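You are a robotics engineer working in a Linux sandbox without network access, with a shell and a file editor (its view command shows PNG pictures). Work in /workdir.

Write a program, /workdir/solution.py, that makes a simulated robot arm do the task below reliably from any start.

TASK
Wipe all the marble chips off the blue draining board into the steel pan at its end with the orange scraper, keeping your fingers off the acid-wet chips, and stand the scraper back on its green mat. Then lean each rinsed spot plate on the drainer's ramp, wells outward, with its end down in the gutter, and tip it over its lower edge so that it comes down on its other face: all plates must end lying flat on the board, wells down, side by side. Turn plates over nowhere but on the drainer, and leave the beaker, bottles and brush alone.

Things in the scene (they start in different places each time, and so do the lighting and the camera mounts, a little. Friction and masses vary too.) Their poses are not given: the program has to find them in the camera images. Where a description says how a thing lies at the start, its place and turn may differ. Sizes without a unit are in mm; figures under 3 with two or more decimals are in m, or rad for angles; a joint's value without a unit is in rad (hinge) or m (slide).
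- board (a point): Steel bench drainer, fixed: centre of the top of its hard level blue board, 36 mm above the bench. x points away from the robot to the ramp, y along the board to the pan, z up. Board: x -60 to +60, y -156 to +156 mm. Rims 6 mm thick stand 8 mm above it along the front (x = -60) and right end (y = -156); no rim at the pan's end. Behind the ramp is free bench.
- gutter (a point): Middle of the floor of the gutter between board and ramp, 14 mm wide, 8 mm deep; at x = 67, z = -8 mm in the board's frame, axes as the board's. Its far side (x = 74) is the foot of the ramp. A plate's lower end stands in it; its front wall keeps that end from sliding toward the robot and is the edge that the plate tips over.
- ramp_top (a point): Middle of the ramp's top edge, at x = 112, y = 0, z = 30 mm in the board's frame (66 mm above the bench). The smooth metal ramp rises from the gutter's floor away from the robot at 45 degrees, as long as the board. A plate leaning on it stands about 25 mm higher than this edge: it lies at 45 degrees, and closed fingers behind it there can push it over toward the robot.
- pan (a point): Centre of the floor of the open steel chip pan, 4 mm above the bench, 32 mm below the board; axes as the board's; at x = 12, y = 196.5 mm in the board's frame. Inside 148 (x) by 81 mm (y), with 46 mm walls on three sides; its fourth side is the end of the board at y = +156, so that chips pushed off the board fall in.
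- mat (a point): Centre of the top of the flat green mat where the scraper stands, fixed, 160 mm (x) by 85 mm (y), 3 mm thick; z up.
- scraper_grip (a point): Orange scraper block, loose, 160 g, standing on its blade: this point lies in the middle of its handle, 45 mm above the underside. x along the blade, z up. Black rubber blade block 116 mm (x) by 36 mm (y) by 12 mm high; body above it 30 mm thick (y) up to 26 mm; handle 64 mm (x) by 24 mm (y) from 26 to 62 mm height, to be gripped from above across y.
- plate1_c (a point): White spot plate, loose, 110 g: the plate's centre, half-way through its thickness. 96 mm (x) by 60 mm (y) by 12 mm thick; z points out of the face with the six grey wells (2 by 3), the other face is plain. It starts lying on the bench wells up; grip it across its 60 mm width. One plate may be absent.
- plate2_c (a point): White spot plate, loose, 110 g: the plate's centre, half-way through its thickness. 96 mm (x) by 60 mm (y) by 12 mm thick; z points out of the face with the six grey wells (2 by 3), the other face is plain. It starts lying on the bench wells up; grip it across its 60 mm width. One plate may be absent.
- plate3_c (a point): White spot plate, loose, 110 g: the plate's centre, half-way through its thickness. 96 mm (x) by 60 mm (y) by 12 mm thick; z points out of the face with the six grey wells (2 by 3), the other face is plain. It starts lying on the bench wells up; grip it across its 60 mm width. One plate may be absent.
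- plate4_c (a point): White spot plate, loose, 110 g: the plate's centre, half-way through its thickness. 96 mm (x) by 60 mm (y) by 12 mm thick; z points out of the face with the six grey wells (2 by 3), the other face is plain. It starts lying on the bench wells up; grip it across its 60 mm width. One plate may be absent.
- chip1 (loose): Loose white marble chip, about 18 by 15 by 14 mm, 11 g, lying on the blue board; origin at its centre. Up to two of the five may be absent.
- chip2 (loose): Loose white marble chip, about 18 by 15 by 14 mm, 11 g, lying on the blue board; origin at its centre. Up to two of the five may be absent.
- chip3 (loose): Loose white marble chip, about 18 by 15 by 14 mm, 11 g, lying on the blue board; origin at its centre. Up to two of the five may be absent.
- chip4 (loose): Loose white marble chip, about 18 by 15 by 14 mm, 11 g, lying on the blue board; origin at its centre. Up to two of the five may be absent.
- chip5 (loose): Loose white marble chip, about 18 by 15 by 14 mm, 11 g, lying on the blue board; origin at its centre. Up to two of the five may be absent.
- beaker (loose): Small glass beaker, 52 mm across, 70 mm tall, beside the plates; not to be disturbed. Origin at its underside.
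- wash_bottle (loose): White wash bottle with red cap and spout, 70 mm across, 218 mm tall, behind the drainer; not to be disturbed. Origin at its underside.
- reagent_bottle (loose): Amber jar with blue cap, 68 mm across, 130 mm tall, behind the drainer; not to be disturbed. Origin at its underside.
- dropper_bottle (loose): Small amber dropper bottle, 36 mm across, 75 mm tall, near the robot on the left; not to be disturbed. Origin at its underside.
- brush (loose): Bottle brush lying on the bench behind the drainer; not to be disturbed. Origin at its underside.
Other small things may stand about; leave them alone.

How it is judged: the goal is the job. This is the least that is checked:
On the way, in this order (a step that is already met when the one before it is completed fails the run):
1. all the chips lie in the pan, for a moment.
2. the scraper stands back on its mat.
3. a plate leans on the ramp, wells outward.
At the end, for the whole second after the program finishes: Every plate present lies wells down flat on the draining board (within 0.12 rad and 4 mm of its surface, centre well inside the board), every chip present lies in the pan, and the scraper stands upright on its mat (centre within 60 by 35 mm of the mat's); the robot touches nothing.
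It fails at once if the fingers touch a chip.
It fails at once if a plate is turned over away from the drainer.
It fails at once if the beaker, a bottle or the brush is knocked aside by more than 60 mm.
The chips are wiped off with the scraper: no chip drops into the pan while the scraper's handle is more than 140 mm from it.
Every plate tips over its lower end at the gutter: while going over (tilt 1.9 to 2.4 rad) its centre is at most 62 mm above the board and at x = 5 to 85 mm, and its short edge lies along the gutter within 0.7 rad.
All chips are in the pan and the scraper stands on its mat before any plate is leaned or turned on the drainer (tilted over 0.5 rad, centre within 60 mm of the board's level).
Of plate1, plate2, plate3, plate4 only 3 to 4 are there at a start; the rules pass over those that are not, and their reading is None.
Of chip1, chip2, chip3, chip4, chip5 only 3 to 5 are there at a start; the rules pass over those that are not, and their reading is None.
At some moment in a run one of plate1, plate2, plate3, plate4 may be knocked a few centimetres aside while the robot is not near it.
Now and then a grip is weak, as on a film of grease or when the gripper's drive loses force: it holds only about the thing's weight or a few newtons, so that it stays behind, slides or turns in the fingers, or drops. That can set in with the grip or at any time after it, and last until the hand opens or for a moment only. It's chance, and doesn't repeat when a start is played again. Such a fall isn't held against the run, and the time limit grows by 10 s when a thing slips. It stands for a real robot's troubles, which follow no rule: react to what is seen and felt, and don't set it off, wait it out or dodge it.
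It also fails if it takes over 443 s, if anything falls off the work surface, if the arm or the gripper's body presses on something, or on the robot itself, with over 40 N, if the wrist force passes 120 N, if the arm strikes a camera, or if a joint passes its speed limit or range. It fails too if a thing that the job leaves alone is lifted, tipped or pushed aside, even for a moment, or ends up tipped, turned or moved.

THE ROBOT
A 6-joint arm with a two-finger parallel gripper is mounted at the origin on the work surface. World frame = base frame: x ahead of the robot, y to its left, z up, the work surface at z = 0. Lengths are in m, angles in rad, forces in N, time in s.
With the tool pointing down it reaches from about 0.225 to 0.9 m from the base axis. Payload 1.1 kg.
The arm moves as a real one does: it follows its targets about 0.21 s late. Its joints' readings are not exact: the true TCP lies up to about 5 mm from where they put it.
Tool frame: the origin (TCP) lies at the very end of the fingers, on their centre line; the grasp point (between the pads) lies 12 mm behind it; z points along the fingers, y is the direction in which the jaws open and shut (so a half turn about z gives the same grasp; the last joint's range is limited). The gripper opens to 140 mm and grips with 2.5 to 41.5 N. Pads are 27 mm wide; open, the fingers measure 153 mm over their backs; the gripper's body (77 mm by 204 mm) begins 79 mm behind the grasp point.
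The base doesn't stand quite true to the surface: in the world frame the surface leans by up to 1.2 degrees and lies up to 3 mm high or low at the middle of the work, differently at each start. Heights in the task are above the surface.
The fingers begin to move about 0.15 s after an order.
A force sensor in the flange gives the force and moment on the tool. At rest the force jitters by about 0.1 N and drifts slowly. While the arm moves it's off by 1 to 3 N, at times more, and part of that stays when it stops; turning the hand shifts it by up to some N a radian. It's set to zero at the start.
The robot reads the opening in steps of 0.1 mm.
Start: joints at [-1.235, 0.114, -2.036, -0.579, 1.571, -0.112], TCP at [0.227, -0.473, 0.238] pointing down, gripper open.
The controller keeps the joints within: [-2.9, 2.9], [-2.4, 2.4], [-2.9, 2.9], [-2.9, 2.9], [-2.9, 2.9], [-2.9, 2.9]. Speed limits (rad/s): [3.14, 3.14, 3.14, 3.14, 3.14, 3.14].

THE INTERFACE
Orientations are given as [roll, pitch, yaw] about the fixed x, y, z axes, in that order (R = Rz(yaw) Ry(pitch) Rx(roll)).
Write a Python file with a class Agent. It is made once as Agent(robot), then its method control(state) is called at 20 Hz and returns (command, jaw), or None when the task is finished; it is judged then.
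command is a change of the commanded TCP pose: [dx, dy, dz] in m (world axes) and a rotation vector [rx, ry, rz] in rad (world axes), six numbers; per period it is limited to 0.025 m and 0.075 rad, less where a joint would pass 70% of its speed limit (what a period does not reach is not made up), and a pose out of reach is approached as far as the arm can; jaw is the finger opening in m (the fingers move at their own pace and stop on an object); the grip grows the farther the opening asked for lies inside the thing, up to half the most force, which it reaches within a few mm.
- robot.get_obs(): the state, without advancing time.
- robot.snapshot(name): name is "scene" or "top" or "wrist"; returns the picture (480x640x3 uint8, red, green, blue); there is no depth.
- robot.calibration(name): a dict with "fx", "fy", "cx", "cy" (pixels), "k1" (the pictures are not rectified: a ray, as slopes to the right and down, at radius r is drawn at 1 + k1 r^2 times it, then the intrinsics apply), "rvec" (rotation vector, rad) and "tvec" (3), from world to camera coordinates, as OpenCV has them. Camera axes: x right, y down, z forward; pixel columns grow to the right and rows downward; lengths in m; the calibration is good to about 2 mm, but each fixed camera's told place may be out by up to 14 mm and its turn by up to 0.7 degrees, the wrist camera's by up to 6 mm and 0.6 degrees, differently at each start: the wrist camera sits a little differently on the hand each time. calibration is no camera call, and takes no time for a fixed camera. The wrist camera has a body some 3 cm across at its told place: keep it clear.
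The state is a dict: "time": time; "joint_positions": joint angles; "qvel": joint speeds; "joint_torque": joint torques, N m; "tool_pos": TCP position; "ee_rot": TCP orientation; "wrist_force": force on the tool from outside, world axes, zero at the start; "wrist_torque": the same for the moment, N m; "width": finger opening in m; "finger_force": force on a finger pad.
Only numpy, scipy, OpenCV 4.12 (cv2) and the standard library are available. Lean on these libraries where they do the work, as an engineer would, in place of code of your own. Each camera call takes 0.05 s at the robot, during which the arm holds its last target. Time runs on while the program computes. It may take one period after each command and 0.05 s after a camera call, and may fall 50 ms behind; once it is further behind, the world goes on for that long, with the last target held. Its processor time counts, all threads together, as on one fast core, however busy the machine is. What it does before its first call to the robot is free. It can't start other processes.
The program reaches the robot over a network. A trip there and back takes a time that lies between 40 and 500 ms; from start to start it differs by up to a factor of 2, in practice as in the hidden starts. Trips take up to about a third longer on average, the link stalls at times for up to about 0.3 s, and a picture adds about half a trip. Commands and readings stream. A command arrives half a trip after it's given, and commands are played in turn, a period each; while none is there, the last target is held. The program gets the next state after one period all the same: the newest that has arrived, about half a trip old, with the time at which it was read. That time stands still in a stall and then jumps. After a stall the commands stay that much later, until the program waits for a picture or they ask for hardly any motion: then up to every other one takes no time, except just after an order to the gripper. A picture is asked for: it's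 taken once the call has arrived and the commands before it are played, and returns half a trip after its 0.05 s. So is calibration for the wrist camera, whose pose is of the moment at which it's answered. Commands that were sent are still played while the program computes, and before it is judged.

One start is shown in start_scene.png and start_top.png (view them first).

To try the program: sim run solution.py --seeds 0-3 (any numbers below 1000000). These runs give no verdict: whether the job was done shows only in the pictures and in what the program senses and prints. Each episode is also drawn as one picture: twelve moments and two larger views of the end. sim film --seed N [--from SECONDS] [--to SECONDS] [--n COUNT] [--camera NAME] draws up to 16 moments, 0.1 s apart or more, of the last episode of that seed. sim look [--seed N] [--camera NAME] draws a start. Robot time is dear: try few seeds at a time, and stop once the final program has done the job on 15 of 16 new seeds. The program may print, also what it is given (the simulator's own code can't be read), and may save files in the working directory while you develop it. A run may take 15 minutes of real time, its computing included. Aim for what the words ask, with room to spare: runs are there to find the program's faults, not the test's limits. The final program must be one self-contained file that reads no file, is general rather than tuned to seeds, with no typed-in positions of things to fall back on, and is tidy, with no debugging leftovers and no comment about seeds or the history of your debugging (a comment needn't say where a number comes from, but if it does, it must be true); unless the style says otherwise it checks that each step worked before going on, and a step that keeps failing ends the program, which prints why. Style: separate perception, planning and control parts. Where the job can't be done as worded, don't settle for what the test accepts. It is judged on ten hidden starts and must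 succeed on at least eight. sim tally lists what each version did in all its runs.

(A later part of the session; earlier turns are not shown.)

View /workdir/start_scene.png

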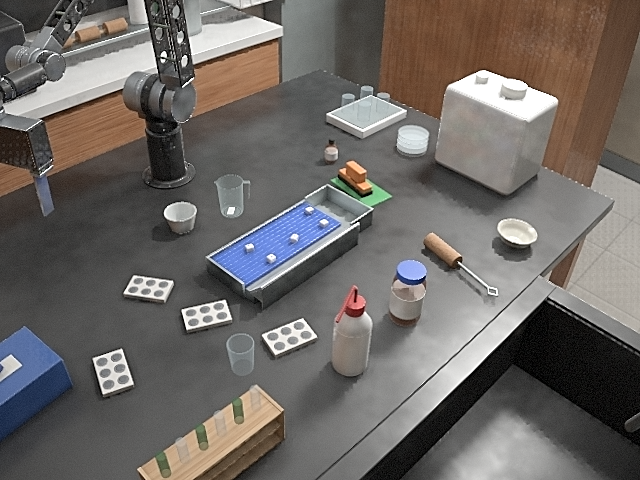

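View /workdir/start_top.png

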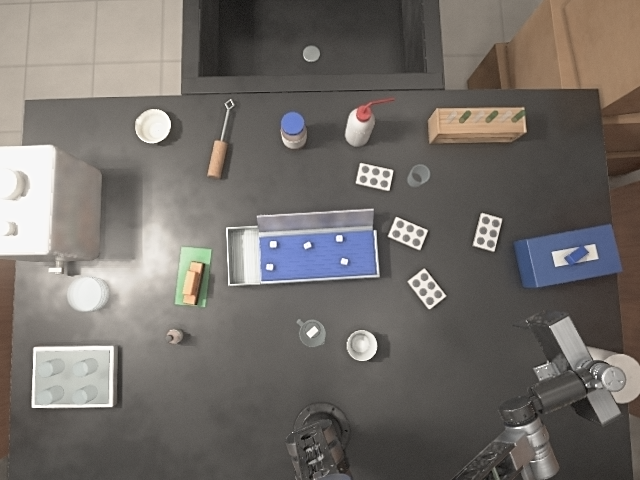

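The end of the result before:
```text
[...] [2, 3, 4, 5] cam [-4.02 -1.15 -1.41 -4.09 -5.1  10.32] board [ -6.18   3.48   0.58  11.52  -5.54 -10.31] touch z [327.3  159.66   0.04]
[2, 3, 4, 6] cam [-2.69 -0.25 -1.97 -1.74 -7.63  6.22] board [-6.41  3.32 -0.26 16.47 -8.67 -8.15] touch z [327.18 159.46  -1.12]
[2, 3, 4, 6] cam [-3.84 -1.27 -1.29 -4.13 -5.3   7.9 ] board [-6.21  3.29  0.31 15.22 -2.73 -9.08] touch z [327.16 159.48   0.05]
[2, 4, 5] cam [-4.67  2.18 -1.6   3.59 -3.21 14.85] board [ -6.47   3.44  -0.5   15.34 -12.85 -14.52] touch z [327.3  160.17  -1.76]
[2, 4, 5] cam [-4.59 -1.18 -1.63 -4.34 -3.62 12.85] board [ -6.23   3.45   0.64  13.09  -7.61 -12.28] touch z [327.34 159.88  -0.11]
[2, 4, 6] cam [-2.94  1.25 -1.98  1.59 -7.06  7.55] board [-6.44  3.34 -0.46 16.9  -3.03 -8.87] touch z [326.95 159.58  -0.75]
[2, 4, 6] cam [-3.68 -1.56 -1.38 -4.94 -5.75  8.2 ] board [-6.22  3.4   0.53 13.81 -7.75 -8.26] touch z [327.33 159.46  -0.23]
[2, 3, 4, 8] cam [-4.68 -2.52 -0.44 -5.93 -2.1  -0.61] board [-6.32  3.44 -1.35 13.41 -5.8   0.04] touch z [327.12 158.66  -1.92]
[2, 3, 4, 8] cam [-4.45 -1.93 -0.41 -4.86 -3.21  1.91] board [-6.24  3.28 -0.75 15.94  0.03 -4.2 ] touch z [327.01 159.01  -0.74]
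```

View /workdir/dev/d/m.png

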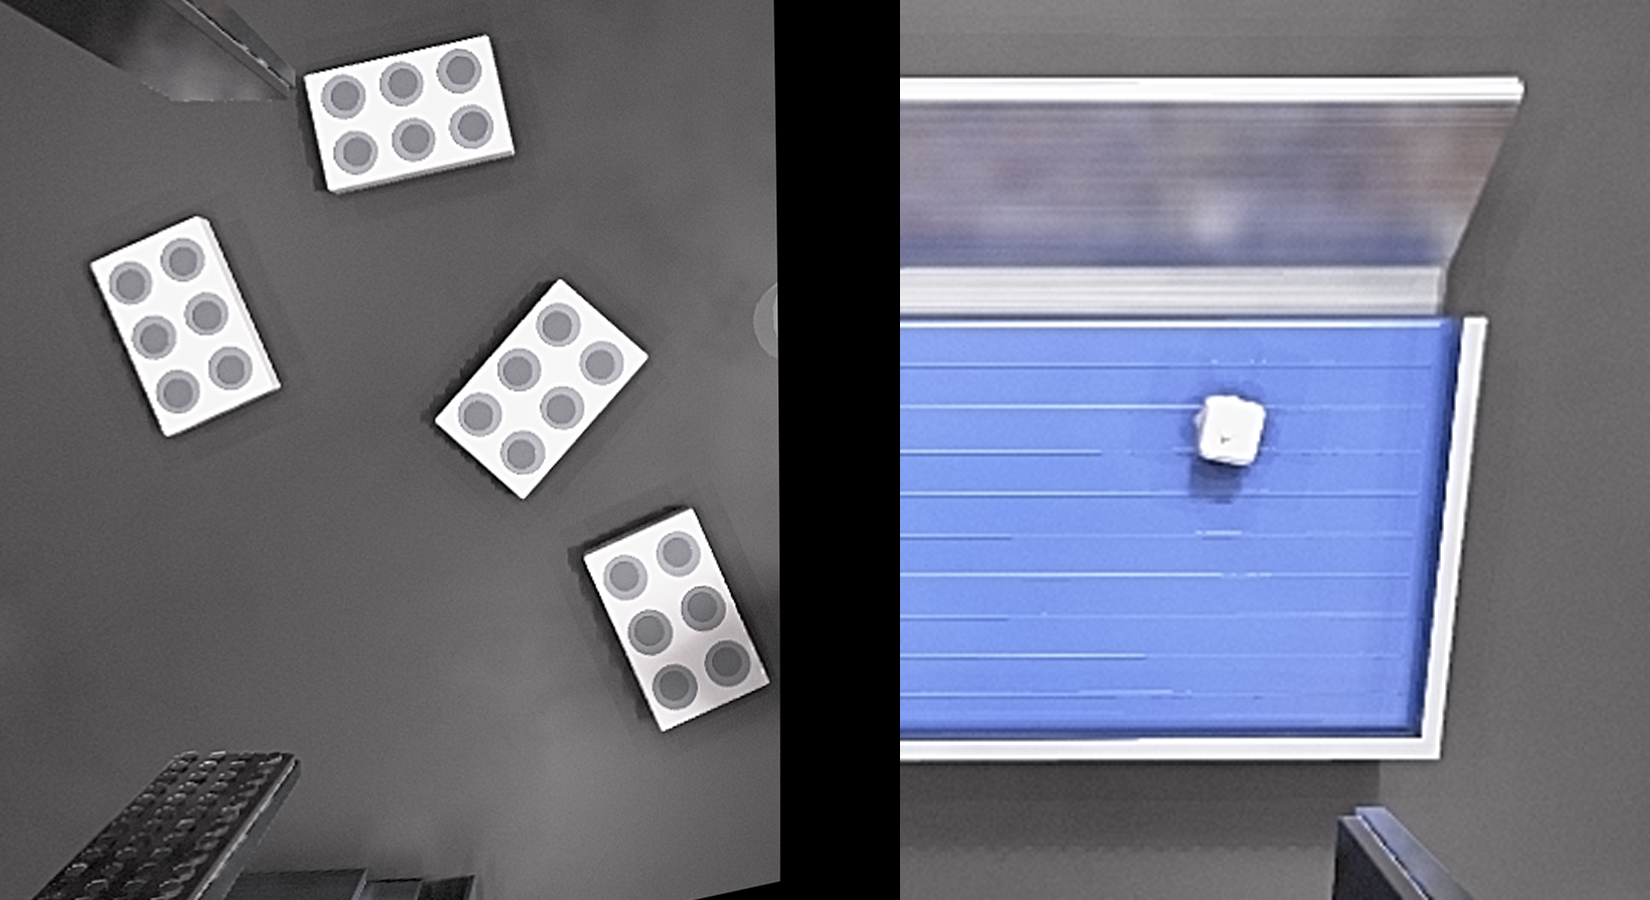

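```bash
cd /workdir; cat > dev/a5.py <<'E'
import pickle,numpy as np,cv2
from scipy.spatial.transform import Rotation as Ro
log,shots=pickle.load(open('dev/d/p1.pkl','rb'))
im=shots[1][1]
cv2.imwrite('dev/d/m.png',cv2.resize(im[100:480,0:520],None,fx=3.2,fy=3.2,interpolation=2)[...,::-1])
cv2.imwrite('dev/d/m0.png',cv2.resize(shots[0][1][70:380,260:640],None,fx=3.2,fy=3.2,interpolation=2)[...,::-1])
R=Ro.from_rotvec([2.1434,-2.1727,.1142]).as_matrix();t=np.array([.0216,.5468,1.1525]);C=-R.T@t
def bp(uv,z):
    uv=np.atleast_2d(uv).astype(float); d=(uv-[314.4,236.9])/442.3; d=d*(1+.035*(d**2).sum(1,keepdims=True)); d=np.c_[d,np.ones(len(d))]@R
    return (C+d*((z-C[2])/d[:,2:]))[:,:2]
out=[]
for i,f in enumerate(l.strip() for l in open('dev/looks.txt')):
    im=cv2.imread(f);h=cv2.cvtColor(im,cv2.COLOR_BGR2HSV)
    m=cv2.inRange(h,(105,70,90),(125,255,255)); m[:,480:]=0;m=cv2.morphologyEx(m,cv2.MORPH_OPEN,np.ones((3,3)))
    c=max(cv2.findContours(m,0,1)[0],key=cv2.contourArea)
    (cx,cy),(a,b),an=cv2.minAreaRect((bp(c[:,0],.036)*1000).astype('f4'))
    if a>b: an+=90
    an=np.radians((an+90)%180-90); Q=np.array([[np.cos(an),np.sin(an)],[-np.sin(an),np.cos(an)]])
    k=np.zeros_like(m);cv2.fillConvexPoly(k,cv2.convexHull(c),255);k=cv2.erode(k,np.ones((5,5)))
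    n,_,s,ce=cv2.connectedComponentsWithStats(((im[...,2]>190)&(k>0)).astype('u1'))
    ch=[(bp(ce[j],.048)[0]*1000-[cx,cy])@Q.T for j in range(1,n) if 20<s[j,4]<90]
    if max(a,b)>295 and ch: out+=ch
    else: print('bad',i+10,a,b)
out=np.array(out);print(len(out));print(np.sort(out[:,1]).round()[[0,1,2,3,4,5,8,12,-3,-2,-1]],np.sort(out[:,0]).round()[[0,1,2,3,-3,-2,-1]])
E
python3 dev/a5.py
```

View /workdir/dev/d/m.png

View /workdir/dev/d/m0.png

```text
323
[-130. -124. -122. -121. -121. -119. -114. -109.  134.  134.  135.] [-37. -35. -35. -34.  40.  41.  41.]
```

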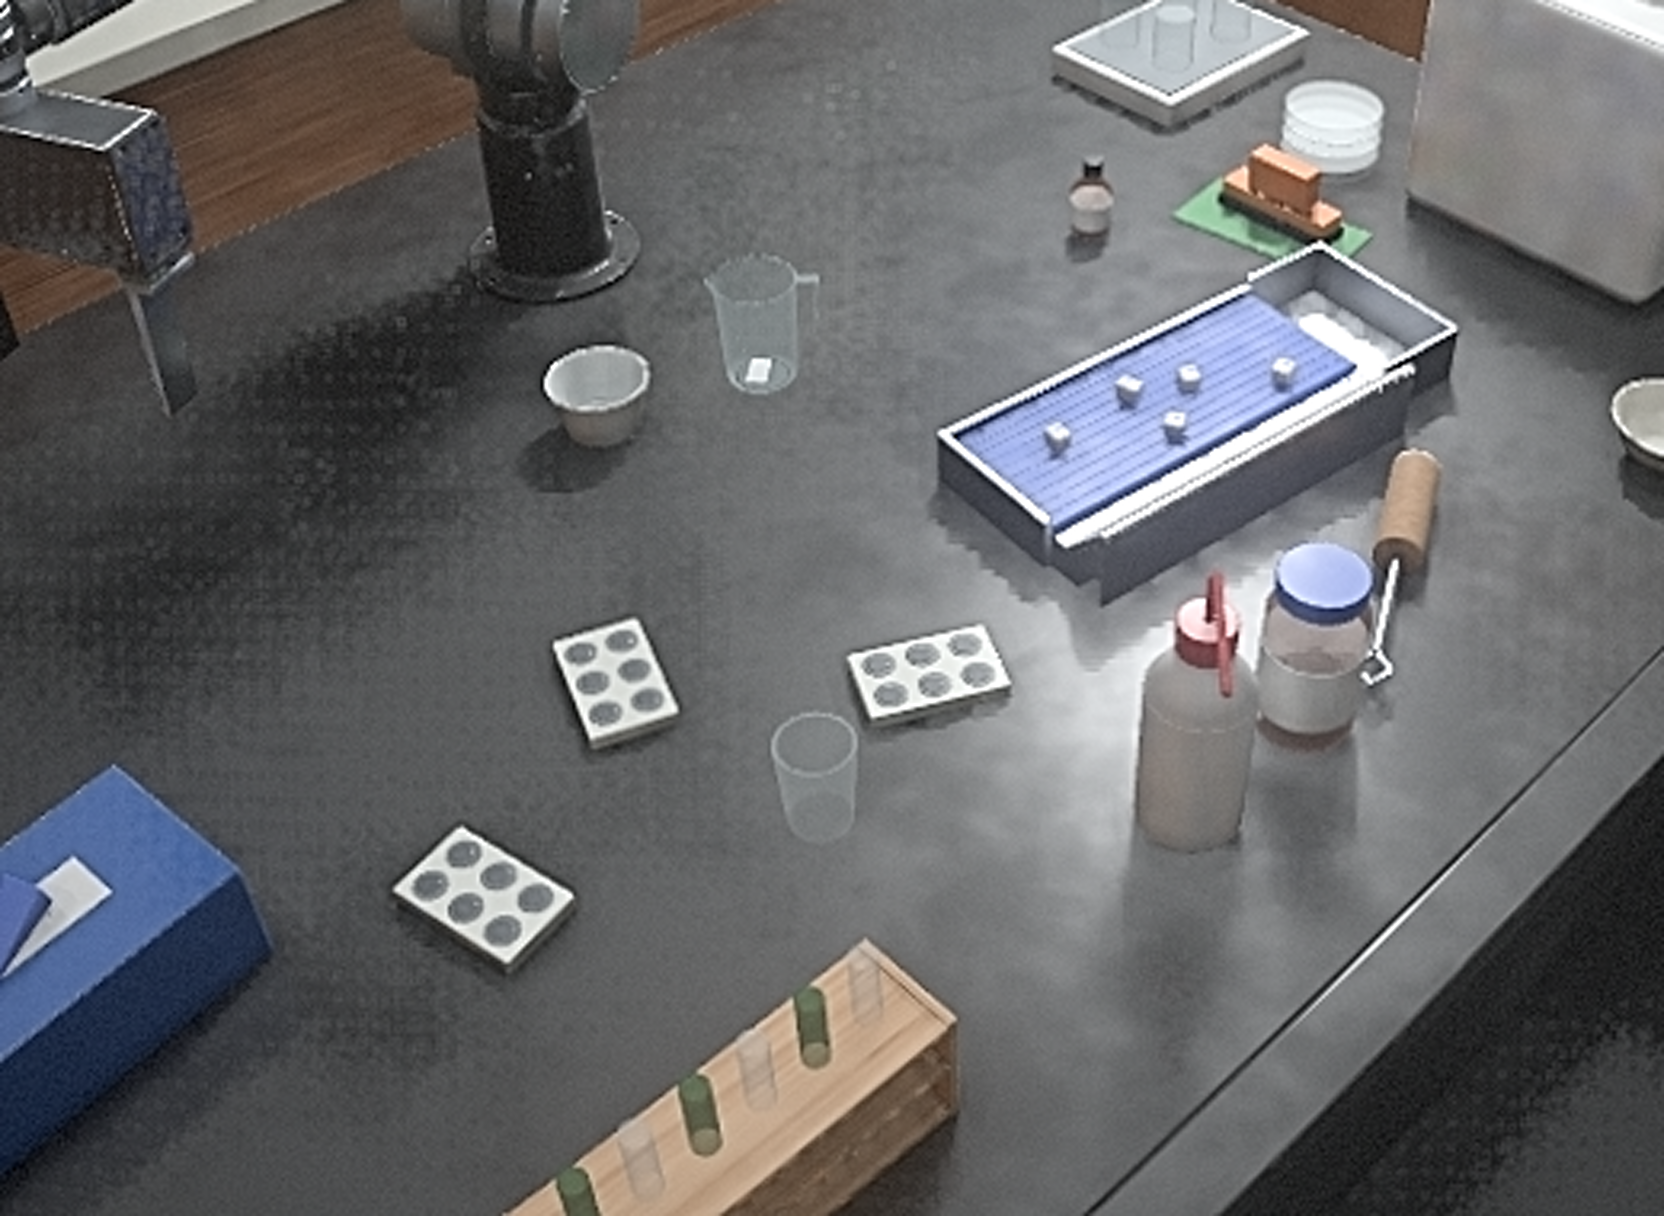

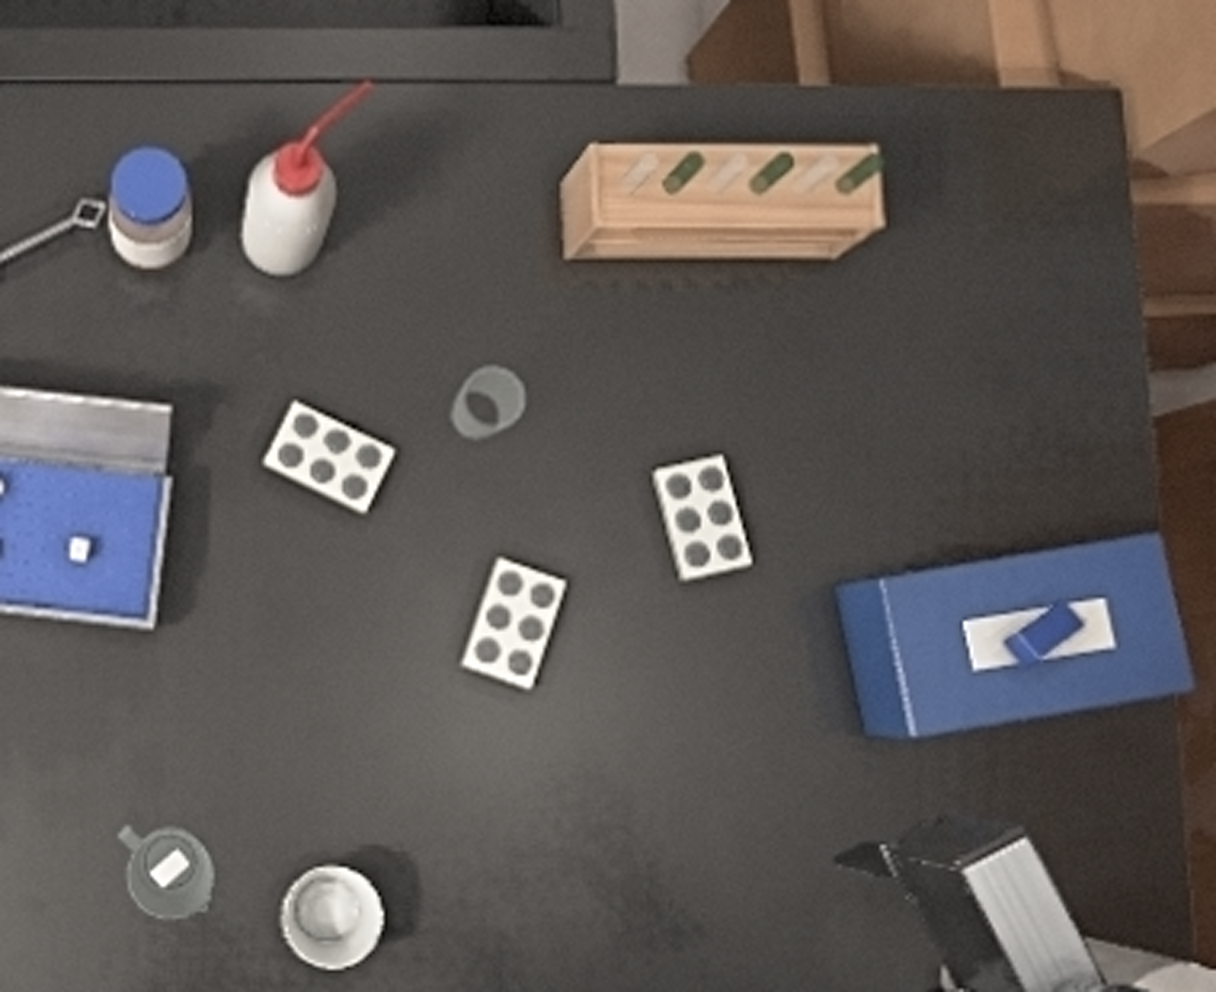

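```bash
cd /workdir; cat > dev/a6.py <<'E'
import pickle,numpy as np,cv2
np.set_printoptions(precision=2,suppress=True,linewidth=200)
V,M,K=pickle.load(open('dev/d/cal.pkl','rb'))
log,shots=pickle.load(open('dev/d/p2_27.pkl','rb'))
z=lambda im:cv2.resize(im,(600,600),interpolation=2)
cv2.imwrite('dev/d/m.png',np.vstack([np.hstack([z(V[8][0][0:150,480:630]),z(V[9][0][50:200,190:340]),z(V[7][0][190:340,260:410])]),np.hstack([z(V[11][0][230:450,160:380]),z(V[10][0][160:360,180:380]),z(V[12][0][150:450,130:430])])])[...,::-1])
E
python3 dev/a6.py
```

View /workdir/dev/d/m.png

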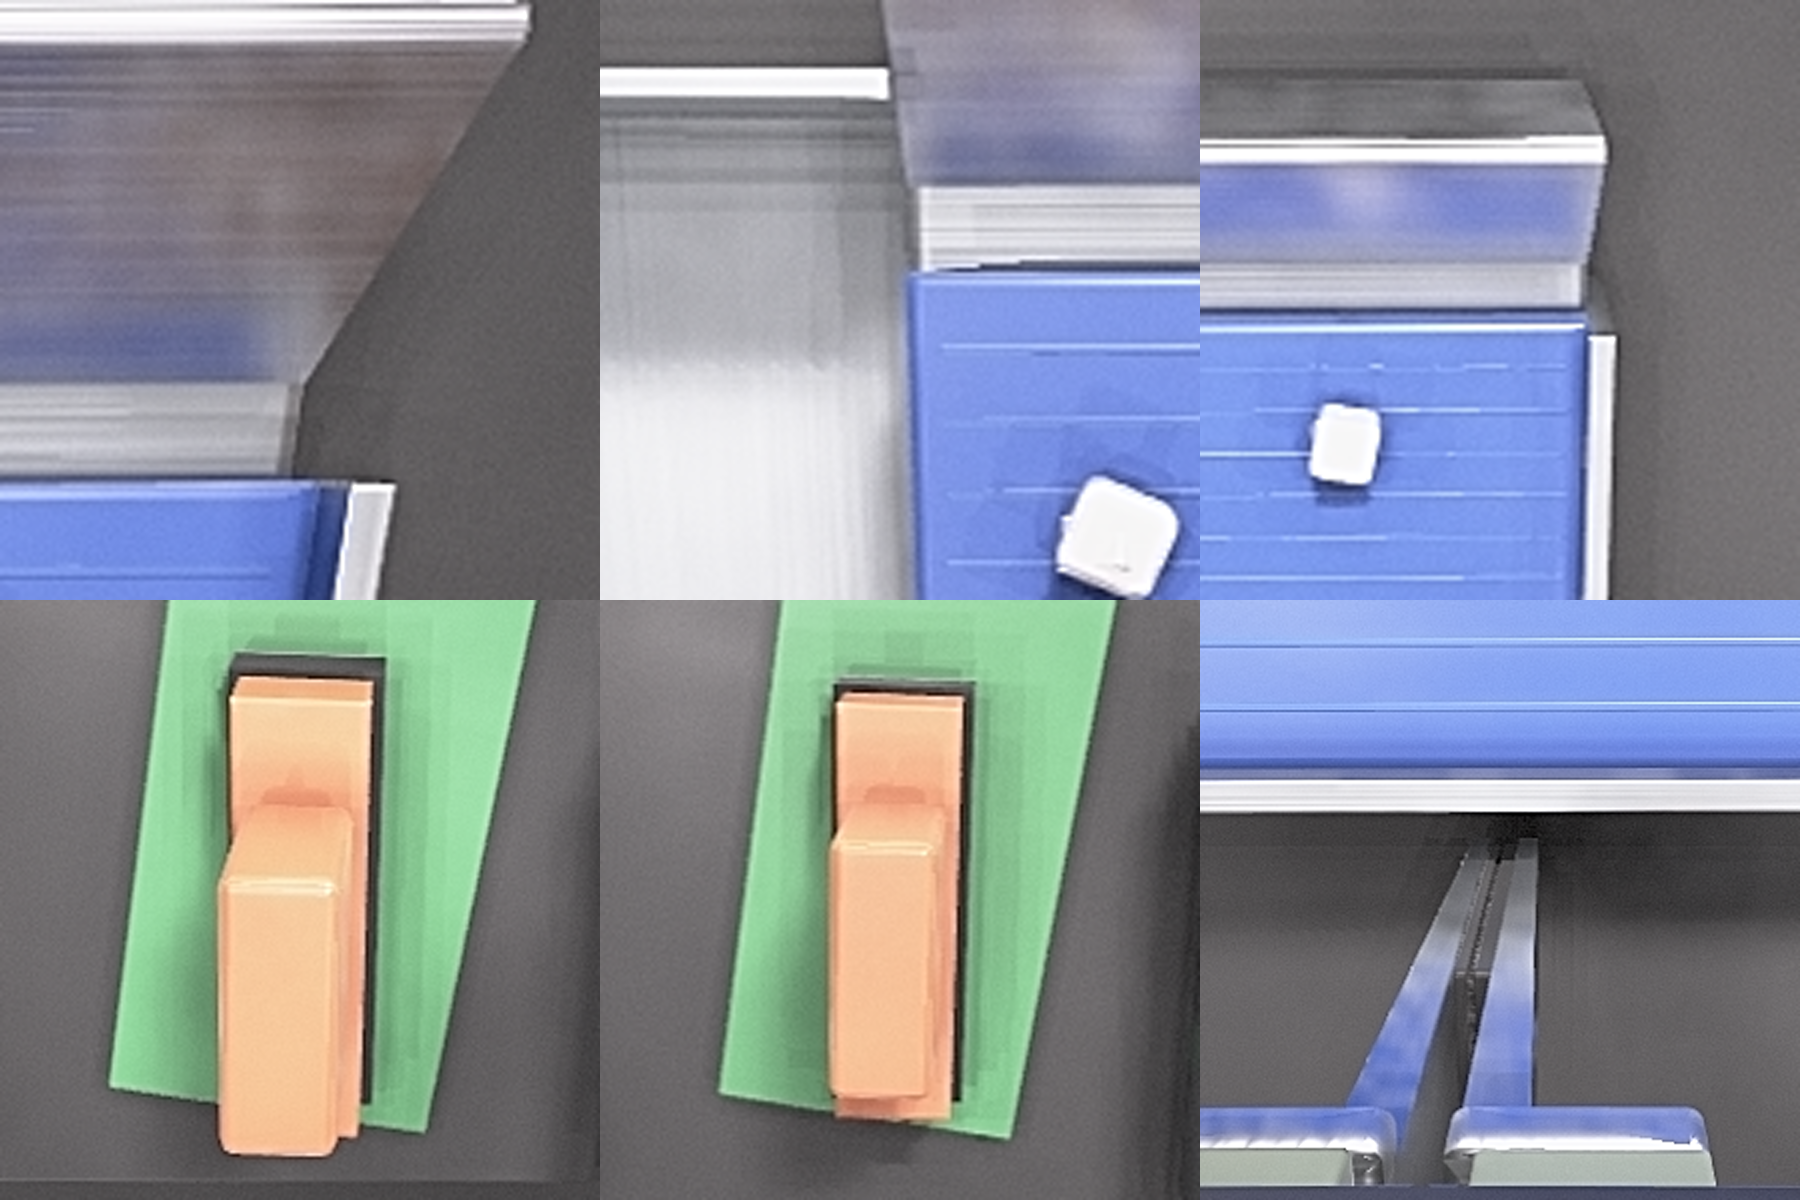

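```bash
cd /workdir; cat > solution.py <<'E'
"""Wipe the chips off the draining board, then turn the spot plates over onto it.

The file has four parts: geometry, perception (pictures to poses), planning
(poses to collision-free hand poses) and control (arm motions and the job's
sequence).  Poses are 4x4 matrices; lengths are in metres.
"""
import itertools
from collections import namedtuple

import cv2
import numpy as np
from scipy.ndimage import uniform_filter1d
from scipy.optimize import least_squares
from scipy.spatial.transform import Rotation

cv2.setNumThreads(1)

# =============================================================================
# Geometry
# =============================================================================

MM = 1e-3
inv = np.linalg.inv
norm = np.linalg.norm


class Failure(Exception):
    """A step keeps failing, so the job cannot go on."""


def rigid(position, rotation):
    pose = np.eye(4)
    pose[:3, :3], pose[:3, 3] = rotation.as_matrix(), position
    return pose


def frame(x=0.0, y=0.0, z=0.0, roll=0.0, pitch=0.0, yaw=0.0):
    return rigid((x, y, z), Rotation.from_euler("xyz", (roll, pitch, yaw)))


def apply(pose, points):
    return np.asarray(points) @ pose[:3, :3].T + pose[:3, 3]


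def moved(pose, offset):
    """The pose shifted by an offset in world axes."""
    out = pose.copy()
    out[:3, 3] += offset
    return out


def raised(pose, height):
    return moved(pose, (0, 0, height))


def heading(pose):
    return np.arctan2(pose[1, 0], pose[0, 0])


def wrap(angle, period=2 * np.pi):
    return (angle + period / 2) % period - period / 2


def apart(a, b):
    """Distance and angle between two poses."""
    cosine = (np.trace(a[:3, :3].T @ b[:3, :3]) - 1) / 2
    return norm(a[:3, 3] - b[:3, 3]), np.arccos(np.clip(cosine, -1, 1))


def box(x, y, z):
    """A box as [low corner, high corner], from three ranges in mm."""
    return np.array([x, y, z], float).T * MM


def corners(extent):
    return np.array(list(itertools.product(*extent.T)))


def grid(extent, step):
    axes = [np.linspace(lo, hi, int(np.ceil((hi - lo) / step)) + 1) for lo, hi in extent.T]
    return np.stack(np.meshgrid(*axes), -1).reshape(-1, 3)


DOWN = frame(roll=np.pi)        # the hand pointing down, camera on its +x side
HALF_TURN = frame(yaw=np.pi)

# Drainer, in the board's frame.
BOARD_HEIGHT = 36 * MM
BOARD_X, BOARD_Y = 60 * MM, 156 * MM
RIM_HEIGHT = 8 * MM
RAMP_FOOT = np.array([74, 0, -8]) * MM
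RAMP_SLOPE = np.pi / 4

# Plate, about its centre.
PLATE_LENGTH, PLATE_WIDTH, PLATE_THICKNESS = 96 * MM, 60 * MM, 12 * MM
PLATE = box((-48, 48), (-30, 30), (-6, 6))
WELL_RADIUS = 11 * MM
WELLS = np.array([(x, y, 6) for y in (-14, 14) for x in (-29, 0, 29)]) * MM

# Scraper, about the middle of its underside.
BLADE = box((-58, 58), (-18, 18), (0, 12))
SCRAPER_ORANGE = [box((-56, 56), (-15, 15), (12, 26)), box((-31.5, 31.5), (-11.5, 11.5), (26, 61.5))]
HANDLE_WIDTH = 24 * MM
MAT_HEIGHT = 3 * MM
CHIP_RADIUS = 12 * MM

JAW_MAX = 140 * MM


def finger_boxes(opening):
    """The two tapering fingers in the tool frame."""
    half = opening / 2 / MM
    return [box((-x, x), sorted((side * half, side * (half + thickness))), z)
            for side in (-1, 1)
            for x, thickness, z in ((13.5, 7.5, (-20, 0)), (13.5, 11, (-55, -20)), (18, 16, (-91, -55)))]


HAND_BODY = box((-38.5, 38.5), (-102, 102), (-185, -91))


# =============================================================================
# Perception
# =============================================================================

class View:
    """A picture with its camera; wrist views also carry the hand's pose."""

    def __init__(self, image, lens, pose, hand=None, opening=None):
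        self.image, self.lens, self.pose = image, lens, pose
        self.hand, self.opening = hand, opening
        self.focal = np.array([lens["fx"], lens["fy"]])
        self.centre = np.array([lens["cx"], lens["cy"]])
        self.red, self.green, self.blue = cv2.split(image.astype(np.float32))

    def project(self, points, pose=None):
        local = apply(inv(self.pose if pose is None else pose), points)
        slope = local[..., :2] / np.maximum(local[..., 2:], 0.01)
        radius2 = np.minimum((slope ** 2).sum(-1, keepdims=True), 1.5)
        return slope * (1 + self.lens["k1"] * radius2) * self.focal + self.centre

    def slopes(self, pixels):
        drawn = (np.asarray(pixels, float) - self.centre) / self.focal
        slope = drawn
        for _ in range(5):
            slope = drawn / (1 + self.lens["k1"] * (slope ** 2).sum(-1, keepdims=True))
        return slope

    def on_plane(self, pixels, base, height):
        """Where pixels meet the plane z = height of a frame, in that frame."""
        camera = inv(base) @ self.pose
        slope = self.slopes(np.atleast_2d(pixels))
        rays = np.c_[slope, np.ones(len(slope))] @ camera[:3, :3].T
        return camera[:3, 3] + rays * (height - camera[2, 3]) / rays[:, 2:]

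    def rectify(self, channel, base, xs, ys, height):
        """A channel resampled on a plane of a frame; rows follow ys, columns xs."""
        x, y = np.meshgrid(xs, ys)
        pixels = self.project(apply(base, np.stack([x, y, np.full_like(x, height)], -1)))
        return cv2.remap(channel, pixels.astype(np.float32), None, cv2.INTER_LINEAR)

    def clear_of_hand(self):
        """Mask of the pixels that the hand does not hide."""
        mask = np.ones(self.image.shape[:2], np.uint8)
        if self.hand is not None:
            for part in finger_boxes(self.opening):
                outline = self.project(apply(self.hand, corners(part))).astype(np.int32)
                cv2.fillConvexPoly(mask, cv2.convexHull(outline), 0)
            mask[430:] = 0
            mask = cv2.erode(mask, np.ones((9, 9), np.uint8))
        return mask


def told_pose(calibration):
    return inv(rigid(calibration["tvec"], Rotation.from_rotvec(calibration["rvec"])))


def blobs(mask, min_area):
    """Outlines of the patches of a mask, largest first."""
    outlines = cv2.findContours(mask.astype(np.uint8), cv2.RETR_EXTERNAL, cv2.CHAIN_APPROX_NONE)[0]
    outlines = [o[:, 0] for o in outlines if cv2.contourArea(o) >= min_area]
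    return sorted(outlines, key=cv2.contourArea, reverse=True)


def match_pattern(plane, xs, ys, pattern, reach, angles, method, floor, spacing):
    """Places where a turned pattern(x, y) fits a rectified picture: (score, x, y, angle)."""
    step = xs[1] - xs[0]
    half = int(reach / step)
    x, y = np.meshgrid(*[np.arange(-half, half + 1) * step] * 2)
    padded = cv2.copyMakeBorder(plane, half, half, half, half, cv2.BORDER_REPLICATE)
    scores = []
    for angle in angles:
        c, s = np.cos(angle), np.sin(angle)
        template = pattern(c * x + s * y, c * y - s * x).astype(np.float32)
        scores.append(cv2.matchTemplate(padded, template, method))
    turn, score = np.argmax(scores, 0), np.max(scores, 0)
    found = []
    while score.max() > floor and len(found) < 8:
        row, col = np.unravel_index(score.argmax(), score.shape)
        found.append((score[row, col], xs[col], ys[row], angles[turn[row, col]]))
        cv2.circle(score, (int(col), int(row)), int(spacing / step), -1, -1)
    return found


def patch_pattern(half_x, half_y, border):
    """Pattern whose correlation is the mean over a rectangle less that of its border."""
    def pattern(x, y):
        outside = np.maximum(abs(x) - half_x, abs(y) - half_y)
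        inner, ring = outside <= 0, (outside > 0) & (outside < border)
        return inner / inner.sum() - ring / ring.sum()
    return pattern


def bench_axes(step):
    """Sampling grid over the part of the bench that the arm can reach."""
    return np.arange(0.1, 0.95, step), np.arange(-0.7, 0.7, step)


def fit_outline(view, pixels, boxes, guess, sigma):
    """Fit a body made of boxes to outline pixels; sigma is the trust in the guess."""
    vertices = [corners(b) for b in boxes]

    def distances(change):
        pose = guess @ frame(*change * sigma)
        each = []
        for points in vertices:
            drawn = view.project(apply(pose, points))
            hull = drawn[cv2.convexHull(drawn.astype(np.float32), returnPoints=False)[:, 0]]
            edge = np.roll(hull, -1, 0) - hull
            normal = edge[:, ::-1] * (1, -1) / norm(edge, axis=1, keepdims=True)
            each.append((pixels @ normal.T - (hull * normal).sum(1)).max(1))
        return np.min(each, 0)

    fit = least_squares(lambda c: np.r_[distances(c), c], np.zeros(6), loss="soft_l1", max_nfev=25)
    return guess @ frame(*fit.x * sigma), np.mean(abs(distances(fit.x)))


# ---- the board, and the cameras' true poses ---------------------------------

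def board_edges():
    """Points on the edges where blue meets steel: point, outward normal, edge index."""
    edges = [((60, -145, 0), (60, 145, 0), (1, 0, 0), 30),
             ((-60, -145, 8), (-60, 145, 8), (-1, 0, 0), 30),
             ((-50, 156, 0), (50, 156, 0), (0, 1, 0), 16),
             ((-50, -156, 8), (50, -156, 8), (0, -1, 0), 16)]
    points = np.vstack([np.linspace(a, b, n) for a, b, _, n in edges]) * MM
    return points, np.vstack([np.tile(out, (n, 1)) for _, _, out, n in edges]).astype(float)


EDGE_POINTS, EDGE_NORMALS = board_edges()
EdgeTrace = namedtuple("EdgeTrace", "points pixels normals")


def find_board(view, near=None):
    """Rough pose of the board: anywhere on the bench, or close to a given pose."""
    if near is None:
        base, (xs, ys), angles = frame(z=BOARD_HEIGHT), bench_axes(5 * MM), np.arange(-0.6, 0.61, 0.03)
    else:
        base, angles = near, np.arange(-0.06, 0.061, 0.015)
        xs, ys = np.arange(-0.13, 0.13, 2 * MM), np.arange(-0.23, 0.23, 2 * MM)
    blueness = np.clip((view.blue - view.red) / (view.blue + 20) - 0.08, 0, 0.3) / 0.3
    found = match_pattern(view.rectify(blueness, base, xs, ys, 0), xs, ys,
                          patch_pattern(BOARD_X, BOARD_Y, 8 * MM), 0.185, angles, cv2.TM_CCORR, 0.25, 0.2)
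    if not found:
        raise Failure("the blue board is not to be seen")
    _, x, y, angle = found[0]
    return base @ frame(x, y, yaw=angle)


def trace_edges(view, board, reach):
    """Find the board's edges in a picture, within reach pixels of where they should be."""
    pixels = view.project(apply(board, EDGE_POINTS))
    along = view.project(apply(board, EDGE_POINTS + MM * np.cross((0, 0, 1), EDGE_NORMALS))) - pixels
    normals = along[:, ::-1] * (-1, 1) / norm(along, axis=1, keepdims=True)
    steps = np.arange(-reach, reach + 0.1, 0.5)
    rays = (pixels[:, None] + normals[:, None] * steps[:, None]).astype(np.float32)
    steel = cv2.GaussianBlur(2 * view.red - view.blue, (0, 0), 1.0)
    profile = cv2.remap(steel, rays, None, cv2.INTER_LINEAR)
    rise = profile[:, 2:] - profile[:, :-2]
    peak = rise[:, 1:-1].argmax(1) + 1
    a, b, c = (rise[np.arange(len(rise)), peak + k] for k in (-1, 0, 1))
    offset = steps[peak + 1] + np.clip(0.25 * (a - c) / np.minimum(a - 2 * b + c, -1e-6), -0.5, 0.5)
    good = (b > 12) & cv2.remap(view.clear_of_hand(), rays, None, cv2.INTER_NEAREST).all(1)
    return EdgeTrace(EDGE_POINTS[good], (pixels + normals * offset[:, None])[good], normals[good])


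def edge_errors(view, camera, board, trace):
    return ((view.project(apply(board, trace.points), camera) - trace.pixels) * trace.normals).sum(1)


def lock_on_board(view, guess):
    """The board's pose as one picture shows it, and the edges that were found."""
    board = find_board(view, guess)
    sigma = np.array([0.01, 0.01, 0.01, 0.03, 0.03, 0.03])
    for reach in (6, 3.5) if view.hand is not None else (3, 2):
        trace = trace_edges(view, board, reach)
        if len(trace.points) < 40:
            raise Failure("too little of the board's edge is to be seen")
        fit = least_squares(lambda c: np.r_[edge_errors(view, view.pose, board @ frame(*c * sigma), trace), c],
                            np.zeros(6), loss="soft_l1")
        board = board @ frame(*fit.x * sigma)
    return board, trace


def calibrate_wrist(views, mount, guess):
    """Solve for the wrist camera's true mount and the board's pose from several views."""
    locks = [lock_on_board(view, guess) for view in views]
    start = frame(*np.mean([board[:3, 3] for board, _ in locks], 0), yaw=heading(locks[0][0]))
    sigma = np.array([4 * MM] * 3 + [0.007] * 3 + [0.02] * 3 + [0.02] * 3)

    def unpack(change):
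        change = change * sigma
        return mount @ frame(*change[:6]), start @ frame(*change[6:])

    def errors(change):
        camera, board = unpack(change)
        return np.concatenate([edge_errors(view, view.hand @ camera, board, trace)
                               for view, (_, trace) in zip(views, locks)])

    change = np.zeros(12)
    for loss in ("soft_l1", "cauchy"):
        change = least_squares(lambda c: np.r_[errors(c), c], change, loss=loss).x
    return *unpack(change), np.median(abs(errors(change)))


def register_fixed(view, board):
    """A fixed camera's pose, corrected so that it sees the board where it is."""
    _, trace = lock_on_board(view, board)
    sigma = np.array([8 * MM] * 3 + [0.007] * 3)
    fit = least_squares(
        lambda c: np.r_[edge_errors(view, view.pose @ frame(*c * sigma), board, trace), c], np.zeros(6))
    return view.pose @ frame(*fit.x * sigma)


# ---- chips and scraper ------------------------------------------------------

def find_chips(view, board):
    """Centres (board frame) of the chips on the board or in the gutter."""
    xs, ys = np.arange(-57, 73) * MM, np.arange(-152, 156) * MM
    plane = view.rectify(view.red, board, xs, ys, 4 * MM)
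    excess = plane - np.median(plane, axis=0)
    mask = cv2.morphologyEx((excess > 45).astype(np.uint8), cv2.MORPH_OPEN, np.ones((6, 6), np.uint8))
    seen = view.rectify(view.clear_of_hand(), board, xs, ys, 4 * MM)
    pale = view.rectify((view.red > 0.8 * view.blue).astype(np.uint8), board, xs, ys, 4 * MM)
    chips = []
    for outline in blobs(mask & seen & pale, 50):
        col, row = (outline.min(0) + outline.max(0)) // 2
        pixel = view.project(apply(board, (xs[col], ys[row], 4 * MM)))
        chips.append(view.on_plane(pixel, board, 7 * MM)[0])
    return chips


def find_mat(views, bench):
    """Rough place of the green mat, from the fixed camera that shows it best."""
    xs, ys = bench_axes(5 * MM)
    found = []
    for view in views:
        greenness = np.clip(view.green - np.maximum(view.red, view.blue), 0, 30) / 30
        found += match_pattern(view.rectify(greenness, bench, xs, ys, MAT_HEIGHT), xs, ys,
                               patch_pattern(80 * MM, 42 * MM, 15 * MM), 0.11,
                               np.arange(-1.5, 1.6, 0.15), cv2.TM_CCORR, 0.1, 0.2)
    if not found:
        raise Failure("the green mat is not to be seen")
    _, x, y, angle = max(found)
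    return bench @ frame(x, y, MAT_HEIGHT, yaw=angle)


def orange_mask(view):
    mask = (view.red - view.blue > 0.25 * view.red + 10) & (view.red - view.green > 0.13 * view.red + 5)
    return cv2.morphologyEx(mask.astype(np.uint8), cv2.MORPH_OPEN, np.ones((3, 3), np.uint8))


def find_scraper(view, near, sigma):
    """Pose of the standing scraper close to a guess, or None."""
    seen = view.clear_of_hand()
    rim = cv2.erode(seen, np.ones((5, 5), np.uint8), borderValue=0)
    best = (None, 1.3)
    for outline in blobs(orange_mask(view) & seen, 1200):
        (x, y), size, angle = cv2.minAreaRect(view.on_plane(outline, near, 30 * MM)[:, :2].astype(np.float32))
        if np.hypot(x, y) > 0.12:
            continue
        yaw = wrap(np.radians(angle) + (size[0] < size[1]) * np.pi / 2, np.pi)
        pixels = outline[rim[outline[:, 1], outline[:, 0]] > 0][::3].astype(float)
        fit = fit_outline(view, pixels, SCRAPER_ORANGE, near @ frame(x, y, yaw=yaw), sigma)
        best = min(best, fit, key=lambda f: f[1])
    return best[0]


def overlap(mask_a, mask_b):
    return (mask_a & mask_b).sum() / max((mask_a | mask_b).sum(), 1)


def scraper_in_hand(view):
    """Orange pixels in the part of the picture where a held scraper shows."""
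    mask = np.zeros(view.image.shape[:2], np.uint8)
    around = corners(box((-75, 75), (-14, 14), (-35, 50)))
    cv2.fillConvexPoly(mask, cv2.convexHull(view.project(apply(view.hand, around)).astype(np.int32)), 1)
    return mask & orange_mask(view) & view.clear_of_hand()


# ---- plates -----------------------------------------------------------------

def find_wells(view):
    """Dark ellipses on a light ground: their centres and radii in pixels."""
    grey = cv2.GaussianBlur(view.green, (0, 0), 1.0)
    groups = []
    for level in range(70, 250, 12):
        outlines, tree = cv2.findContours((grey > level).astype(np.uint8), cv2.RETR_CCOMP, cv2.CHAIN_APPROX_NONE)
        for outline, links in zip(outlines, tree[0] if outlines else ()):
            if links[3] < 0 or not 30 < len(outline) < 260:
                continue
            centre, (a, b), _ = cv2.fitEllipse(outline)
            area = np.pi * a * b / 4
            if not (a > 0.35 * b and abs(cv2.contourArea(outline) / area - 1) < 0.025
                    and cv2.isContourConvex(cv2.approxPolyDP(outline, 1.5, True))):
                continue
            group = next((g for g in groups if np.hypot(*np.subtract(g[0][:2], centre)) < 4), None)
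            if group is None:
                groups.append(group := [])
            group.append((*centre, b / 2))
    return np.array([(*np.median(g, 0)[:2], np.max(g, 0)[2]) for g in groups]).reshape(-1, 3)


def plate_from_wells(view, pixels, up):
    """Pose of a plate from its six wells, taken as level if they allow it; or None."""
    if cv2.contourArea(pixels[[0, 2, 5, 3]].astype(np.float32), oriented=True) > 0:
        pixels = pixels[[3, 4, 5, 0, 1, 2]]
    face = WELLS * (1, 1, 0)
    _, turns, shifts, _ = cv2.solvePnPGeneric(face, view.slopes(pixels), np.eye(3), None, flags=cv2.SOLVEPNP_IPPE)
    starts = [view.pose @ rigid(shift.ravel(), Rotation.from_rotvec(turn.ravel())) @ frame(z=-WELLS[0, 2])
              for turn, shift in zip(turns, shifts) if np.isfinite(turn).all()]

    def refine(start, free):
        def errors(change):
            return (view.project(apply(start @ frame(**dict(zip(free, change))), WELLS)) - pixels).ravel()
        fit = least_squares(errors, np.zeros(len(free)), method="lm")
        return start @ frame(**dict(zip(free, fit.x))), np.sqrt(np.mean(fit.fun ** 2))

    if not starts:
        return None
    pose, error = min((refine(s, ("x", "y", "z", "roll", "pitch", "yaw")) for s in starts), key=lambda f: f[1])
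    if error > 0.6:
        return None
    local = inv(up) @ pose
    level, level_error = refine(up @ frame(*local[:3, 3], yaw=heading(local)), ("x", "y", "z", "yaw"))
    return level if level_error < error + 0.2 else pose


def find_plates(view, bench):
    """Poses of the plates whose six wells show in a wrist view."""
    wells = find_wells(view)
    centres, plates, used = wells[:, :2], [], set()
    lattice = np.array([(i, j) for j in (0, 1) for i in (-1, 0, 1)])
    for middle, radius in enumerate(wells[:, 2]):
        distance = norm(centres - centres[middle], axis=1)
        neighbours = np.flatnonzero((distance > radius) & (distance < 4 * radius))
        for along, across in itertools.permutations(neighbours, 2):
            expected = centres[middle] + lattice @ (centres[[along, across]] - centres[middle])
            miss = norm(expected[:, None] - centres, axis=2)
            members = miss.argmin(1)
            if len(set(members) - used) < 6 or miss.min(1).max() > 0.8 * radius:
                continue
            pose = plate_from_wells(view, centres[members], bench)
            if pose is not None:
                plates.append(pose)
                used.update(members)
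    return plates


def spot_plates(view, bench):
    """Rough poses of the plates lying wells up on the bench, from a fixed camera."""
    def pattern(x, y):
        face = (abs(x) < PLATE_LENGTH / 2 - 2 * MM) & (abs(y) < PLATE_WIDTH / 2 - 2 * MM)
        wells = np.min([np.hypot(x - wx, y - wy) for wx, wy, _ in WELLS], 0) < WELL_RADIUS
        light = face & ~wells
        return light / light.sum() - wells / wells.sum()

    xs, ys = bench_axes(2.5 * MM)
    plane = view.rectify(view.green, bench, xs, ys, PLATE_THICKNESS)
    plates = []
    for _, x, y, angle in match_pattern(plane, xs, ys, pattern, 0.058, np.arange(0, np.pi, np.pi / 24),
                                        cv2.TM_CCORR, 12, 0.06):
        pose = bench @ frame(x, y, PLATE_THICKNESS / 2, yaw=angle)
        px, py = np.arange(-45, 46, 2) * MM, np.arange(-27, 28, 2) * MM
        face = view.rectify(view.green, pose, px, py, PLATE_THICKNESS / 2)
        if np.corrcoef(face.ravel(), pattern(*np.meshgrid(px, py)).ravel())[0, 1] > 0.5:
            plates.append(pose)
    return plates


def find_turned_plates(view, board):
    """Poses (z out of the plain face) of the plates lying wells down on the board."""
    pale = ((view.red > 0.75 * view.blue) & (view.red > 90)).astype(np.uint8)
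    xs, ys = np.arange(-56, 57, 2) * MM, np.arange(-200, 201, 2) * MM
    plane = view.rectify(pale.astype(np.float32), board, xs, ys, PLATE_THICKNESS)
    plane[(ys < -BOARD_Y + 2 * MM) | (ys > BOARD_Y)] = 0

    def pattern(x, y):
        outside = np.maximum(abs(x) - PLATE_LENGTH / 2, abs(y) - PLATE_WIDTH / 2)
        inner, ring = outside <= 0, (outside > 0) & (outside < 6 * MM)
        return inner / inner.sum() - 0.3 * ring / ring.sum()

    outlines = cv2.findContours(cv2.morphologyEx(1 - pale, cv2.MORPH_OPEN, np.ones((2, 2), np.uint8)),
                                cv2.RETR_LIST, cv2.CHAIN_APPROX_NONE)[0]
    pixels = np.vstack(outlines)[:, 0]
    pixels = pixels[view.clear_of_hand()[pixels[:, 1], pixels[:, 0]] > 0].astype(float)
    spots = view.on_plane(pixels, board, PLATE_THICKNESS)
    inside = (abs(spots[:, 0]) < BOARD_X - 6 * MM) & (abs(spots[:, 1]) < BOARD_Y - 4 * MM)
    plates = []
    for _, x, y, angle in match_pattern(plane, xs, ys, pattern, 0.066, np.arange(-0.6, 0.61, 0.06),
                                        cv2.TM_CCORR, 0.68, 0.05):
        guess = frame(x, y, PLATE_THICKNESS / 2, yaw=angle)
        outside = (abs(apply(inv(guess), spots)[:, :2]) - PLATE[1, :2]).max(1)
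        mine = pixels[inside & (abs(outside) < 7 * MM)]
        if len(mine) > 60:
            sigma = np.array([8 * MM, 5 * MM, 1e-5, 1e-4, 1e-4, 0.1])
            plates.append(fit_outline(view, mine[::2], [PLATE], board @ guess, sigma)[0])
    return plates


# ---- tall things that the hand must miss ------------------------------------

CAP_HEIGHT, SPOUT_HEIGHT, JAR_HEIGHT = 0.178, 0.205, 0.128


def find_wash_bottle(view, bench, near=None):
    """The wash bottle's axis and the tip of its spout (bench frame), or None."""
    other = np.maximum(view.green, view.blue)
    red = (view.red - other > 0.2 * view.red + 12) & (view.green - view.blue < 0.2 * (view.red - view.blue))
    red = cv2.morphologyEx(red.astype(np.uint8), cv2.MORPH_CLOSE, np.ones((5, 5), np.uint8))
    for outline in blobs(red & view.clear_of_hand(), 25):
        patch = cv2.drawContours(np.zeros_like(red), [outline], 0, 1, -1)
        thickest = cv2.minMaxLoc(cv2.distanceTransform(patch, cv2.DIST_L2, 5))[3]
        axis = view.on_plane(thickest, bench, CAP_HEIGHT)[0, :2]
        if norm(axis) < 1.0 if near is None else norm(axis - near) < 0.06:
            spout = view.on_plane(np.argwhere(red)[:, ::-1], bench, SPOUT_HEIGHT)[:, :2]
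            reach = norm(spout - axis, axis=1)
            return axis, spout[np.argmax(reach * (reach < 0.1))]
    return None


def find_jar(view, bench):
    """The reagent jar's axis (bench frame), from its blue cap; or None."""
    def pattern(x, y):
        radius = np.hypot(x, y)
        cap, ring = radius < 26 * MM, (radius > 31 * MM) & (radius < 42 * MM)
        return cap / cap.sum() - ring / ring.sum()

    xs, ys = bench_axes(2 * MM)
    blueness = np.clip(view.blue - view.red - 10, 0, 50) / 50
    found = match_pattern(view.rectify(blueness, bench, xs, ys, JAR_HEIGHT), xs, ys, pattern, 0.044, [0.0],
                          cv2.TM_CCORR, 0.5, 0.1)
    return np.array(found[0][1:3]) if found else None


def find_clutter(view, bench, board):
    """Points (world) filling the space that bulky wooden or blue things may take."""
    wood = (view.red - view.blue > 0.2 * view.red + 8) & (view.red > 110)
    blue = view.blue - view.red > 0.25 * view.blue + 8
    points = [np.zeros((0, 3))]
    for mask, height in ((wood, 0.14), (blue, 0.09)):
        for outline in blobs(cv2.morphologyEx(mask.astype(np.uint8), cv2.MORPH_OPEN, np.ones((5, 5))), 1800):
            hull = cv2.convexHull(outline)[:, 0]
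            middle = apply(bench, view.on_plane(hull.mean(0), bench, 0)[0])
            if norm(middle[:2]) > 1.0 or norm(middle - board[:3, 3]) < 0.15:
                continue
            rim = np.vstack([np.linspace(a, b, int(norm(b - a) / 3) + 2) for a, b in zip(hull, np.roll(hull, 1, 0))])
            points += [apply(bench, view.on_plane(rim, bench, z)) for z in np.linspace(0.03, height, 6)]
    return np.vstack(points)
E
cat > dev/t1.py <<'E'
import sys,pickle,time;sys.path.insert(0,'.')
from solution import *
np.set_printoptions(precision=2,suppress=True,linewidth=200)
def six(T): return np.r_[T[:3,3]*1000,Rotation.from_matrix(T[:3,:3]).as_euler('xyz')*1000]
log,shots=pickle.load(open('dev/d/p2_27.pkl','rb'))
V=[]
for n,im,c,st in shots:
    H=rigid(st['tool_pos'],Rotation.from_euler('xyz',st['ee_rot']))
    V.append(View(im,c,told_pose(c),*((H,st['width']) if n=='wrist' else ())))
top,scene=V[:2];W=V[2:-1];M=inv(W[0].hand)@W[0].pose
t=time.process_time()
def tic(*a):
    global t; print('[%.2f]'%(time.process_time()-t),*a); t=time.process_time()
B=find_board(top);tic(six(B))
for ids in ([2,3,4,5],[2,4,5,6],[2,4,5,6,8]):
    M2,B2,e=calibrate_wrist([W[i] for i in ids],M,B);tic(six(inv(M)@M2),six(B2),e)
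for v in W:v.pose=v.hand@M2
B=B2;bench=B@frame(z=-.036)
for v in(top,scene):
  try: p=register_fixed(v,B);tic(six(inv(v.pose)@p));v.pose=p
  except Failure as e: print(e)
for i in(2,3,4,5,6,8): tic('chips',np.array(find_chips(W[i],B))[:,:2].ravel()*1000)
mat=find_mat([top,scene],bench);tic('mat',six(mat))
for i in (10,11):
    s=find_scraper(W[i],mat,np.array([.02,.02,.01,.005,.005,.2]));tic('scr',None if s is None else six(s))
for i in (0,1,5,6,7):
    for p in find_plates(W[i],bench): print(i,six(inv(bench)@p))
    tic()
for v in(top,scene):
    for p in spot_plates(v,bench): print(six(inv(bench)@p))
    tic(find_wash_bottle(v,bench),find_jar(v,bench)*1000)
c=find_clutter(top,bench,B);tic(c.shape)
im=top.image.copy()
for u in top.project(c).astype(int): cv2.circle(im,tuple(u),0,(0,255,0))
cv2.imwrite('dev/d/m.png',im[...,::-1])
E
python3 dev/t1.py
```

```text
[0.06] [435. 150.  36.   0.   0. -30.]
[0.23] [-4.27 -1.55 -1.67 -4.99 -4.49  9.71] [426.99 154.29  36.68  12.01  -5.29 -48.81] 0.2574147378656486
[0.22] [-4.14 -0.45 -1.13 -2.28 -4.81 10.09] [426.99 154.35  36.24  12.28  -6.91 -49.03] 0.19927064137881412
[0.28] [-3.97  0.54 -0.53  0.02 -5.34 11.15] [427.05 154.46  35.81  11.83  -4.19 -50.23] 0.25589397322960106
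[0.04] [-2.02  4.05  2.44 -4.1  -0.22  7.81]
[0.05] [-9.69 -0.43 -8.32  3.91 -3.79  3.18]
[0.01] chips [ 18.83 124.36  -7.95  71.79  30.73 -92.87]
[0.01] chips [ -9.48  70.3   17.3  122.87  30.2  -94.36]
[0.01] chips [ 29.99 -95.61  17.1  122.61  -8.69  69.05]
[0.01] chips [ -5.98  71.12  33.64 -94.26  21.75 124.6 ]
[0.01] chips [ -7.94  70.36  18.86 123.96  30.78 -94.42]
[0.01] chips [ 16.57 124.29  -9.12  70.93  29.41 -94.07]
[0.04] mat [542.63 459.41   6.9   11.83  -4.19 -50.23]
[0.01] scr None
[0.03] scr None
0 [ -13.92 -444.97   19.      0.      0.   1199.24]
0 [ 101.6  -544.12   20.26    0.      0.   2970.17]
0 [ 160.46 -406.2    20.54    0.      0.   2340.31]
[0.04]
1 [  224.87  -287.76    19.67     0.       0.   -1948.63]
1 [  -10.68  -442.13    18.48     0.       0.   -1942.77]
1 [ 104.88 -541.62   18.77    0.      0.   2968.79]
1 [ 163.92 -403.27   20.1     0.      0.   2338.81]
[0.05]
5 [ 215.37 -278.82   16.86    0.      0.   1190.31]
[0.02]
6 [ 217.43 -277.64   20.3     0.      0.   1187.95]
[0.02]
7 [ 224.29 -282.21   24.89 -386.86  653.06 1055.85]
[0.03]
[ 225.  -285.     6.     0.     0.  1178.1]
[ 162.5  -405.      6.      0.      0.   2356.19]
[ 102.5  -552.5     6.      0.      0.   3010.69]
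[0.16] (array([ 0.33, -0.26]), array([ 0.27, -0.23])) [352. -54.]
[ 162.5  -405.      6.      0.      0.   2356.19]
[ 225.  -285.     6.     0.     0.  1178.1]
[ 102.5  -550.      6.      0.      0.   3010.69]
[0.12] (array([ 0.35, -0.27]), array([ 0.28, -0.24])) [348. -52.]
[0.00] (756, 3)
```

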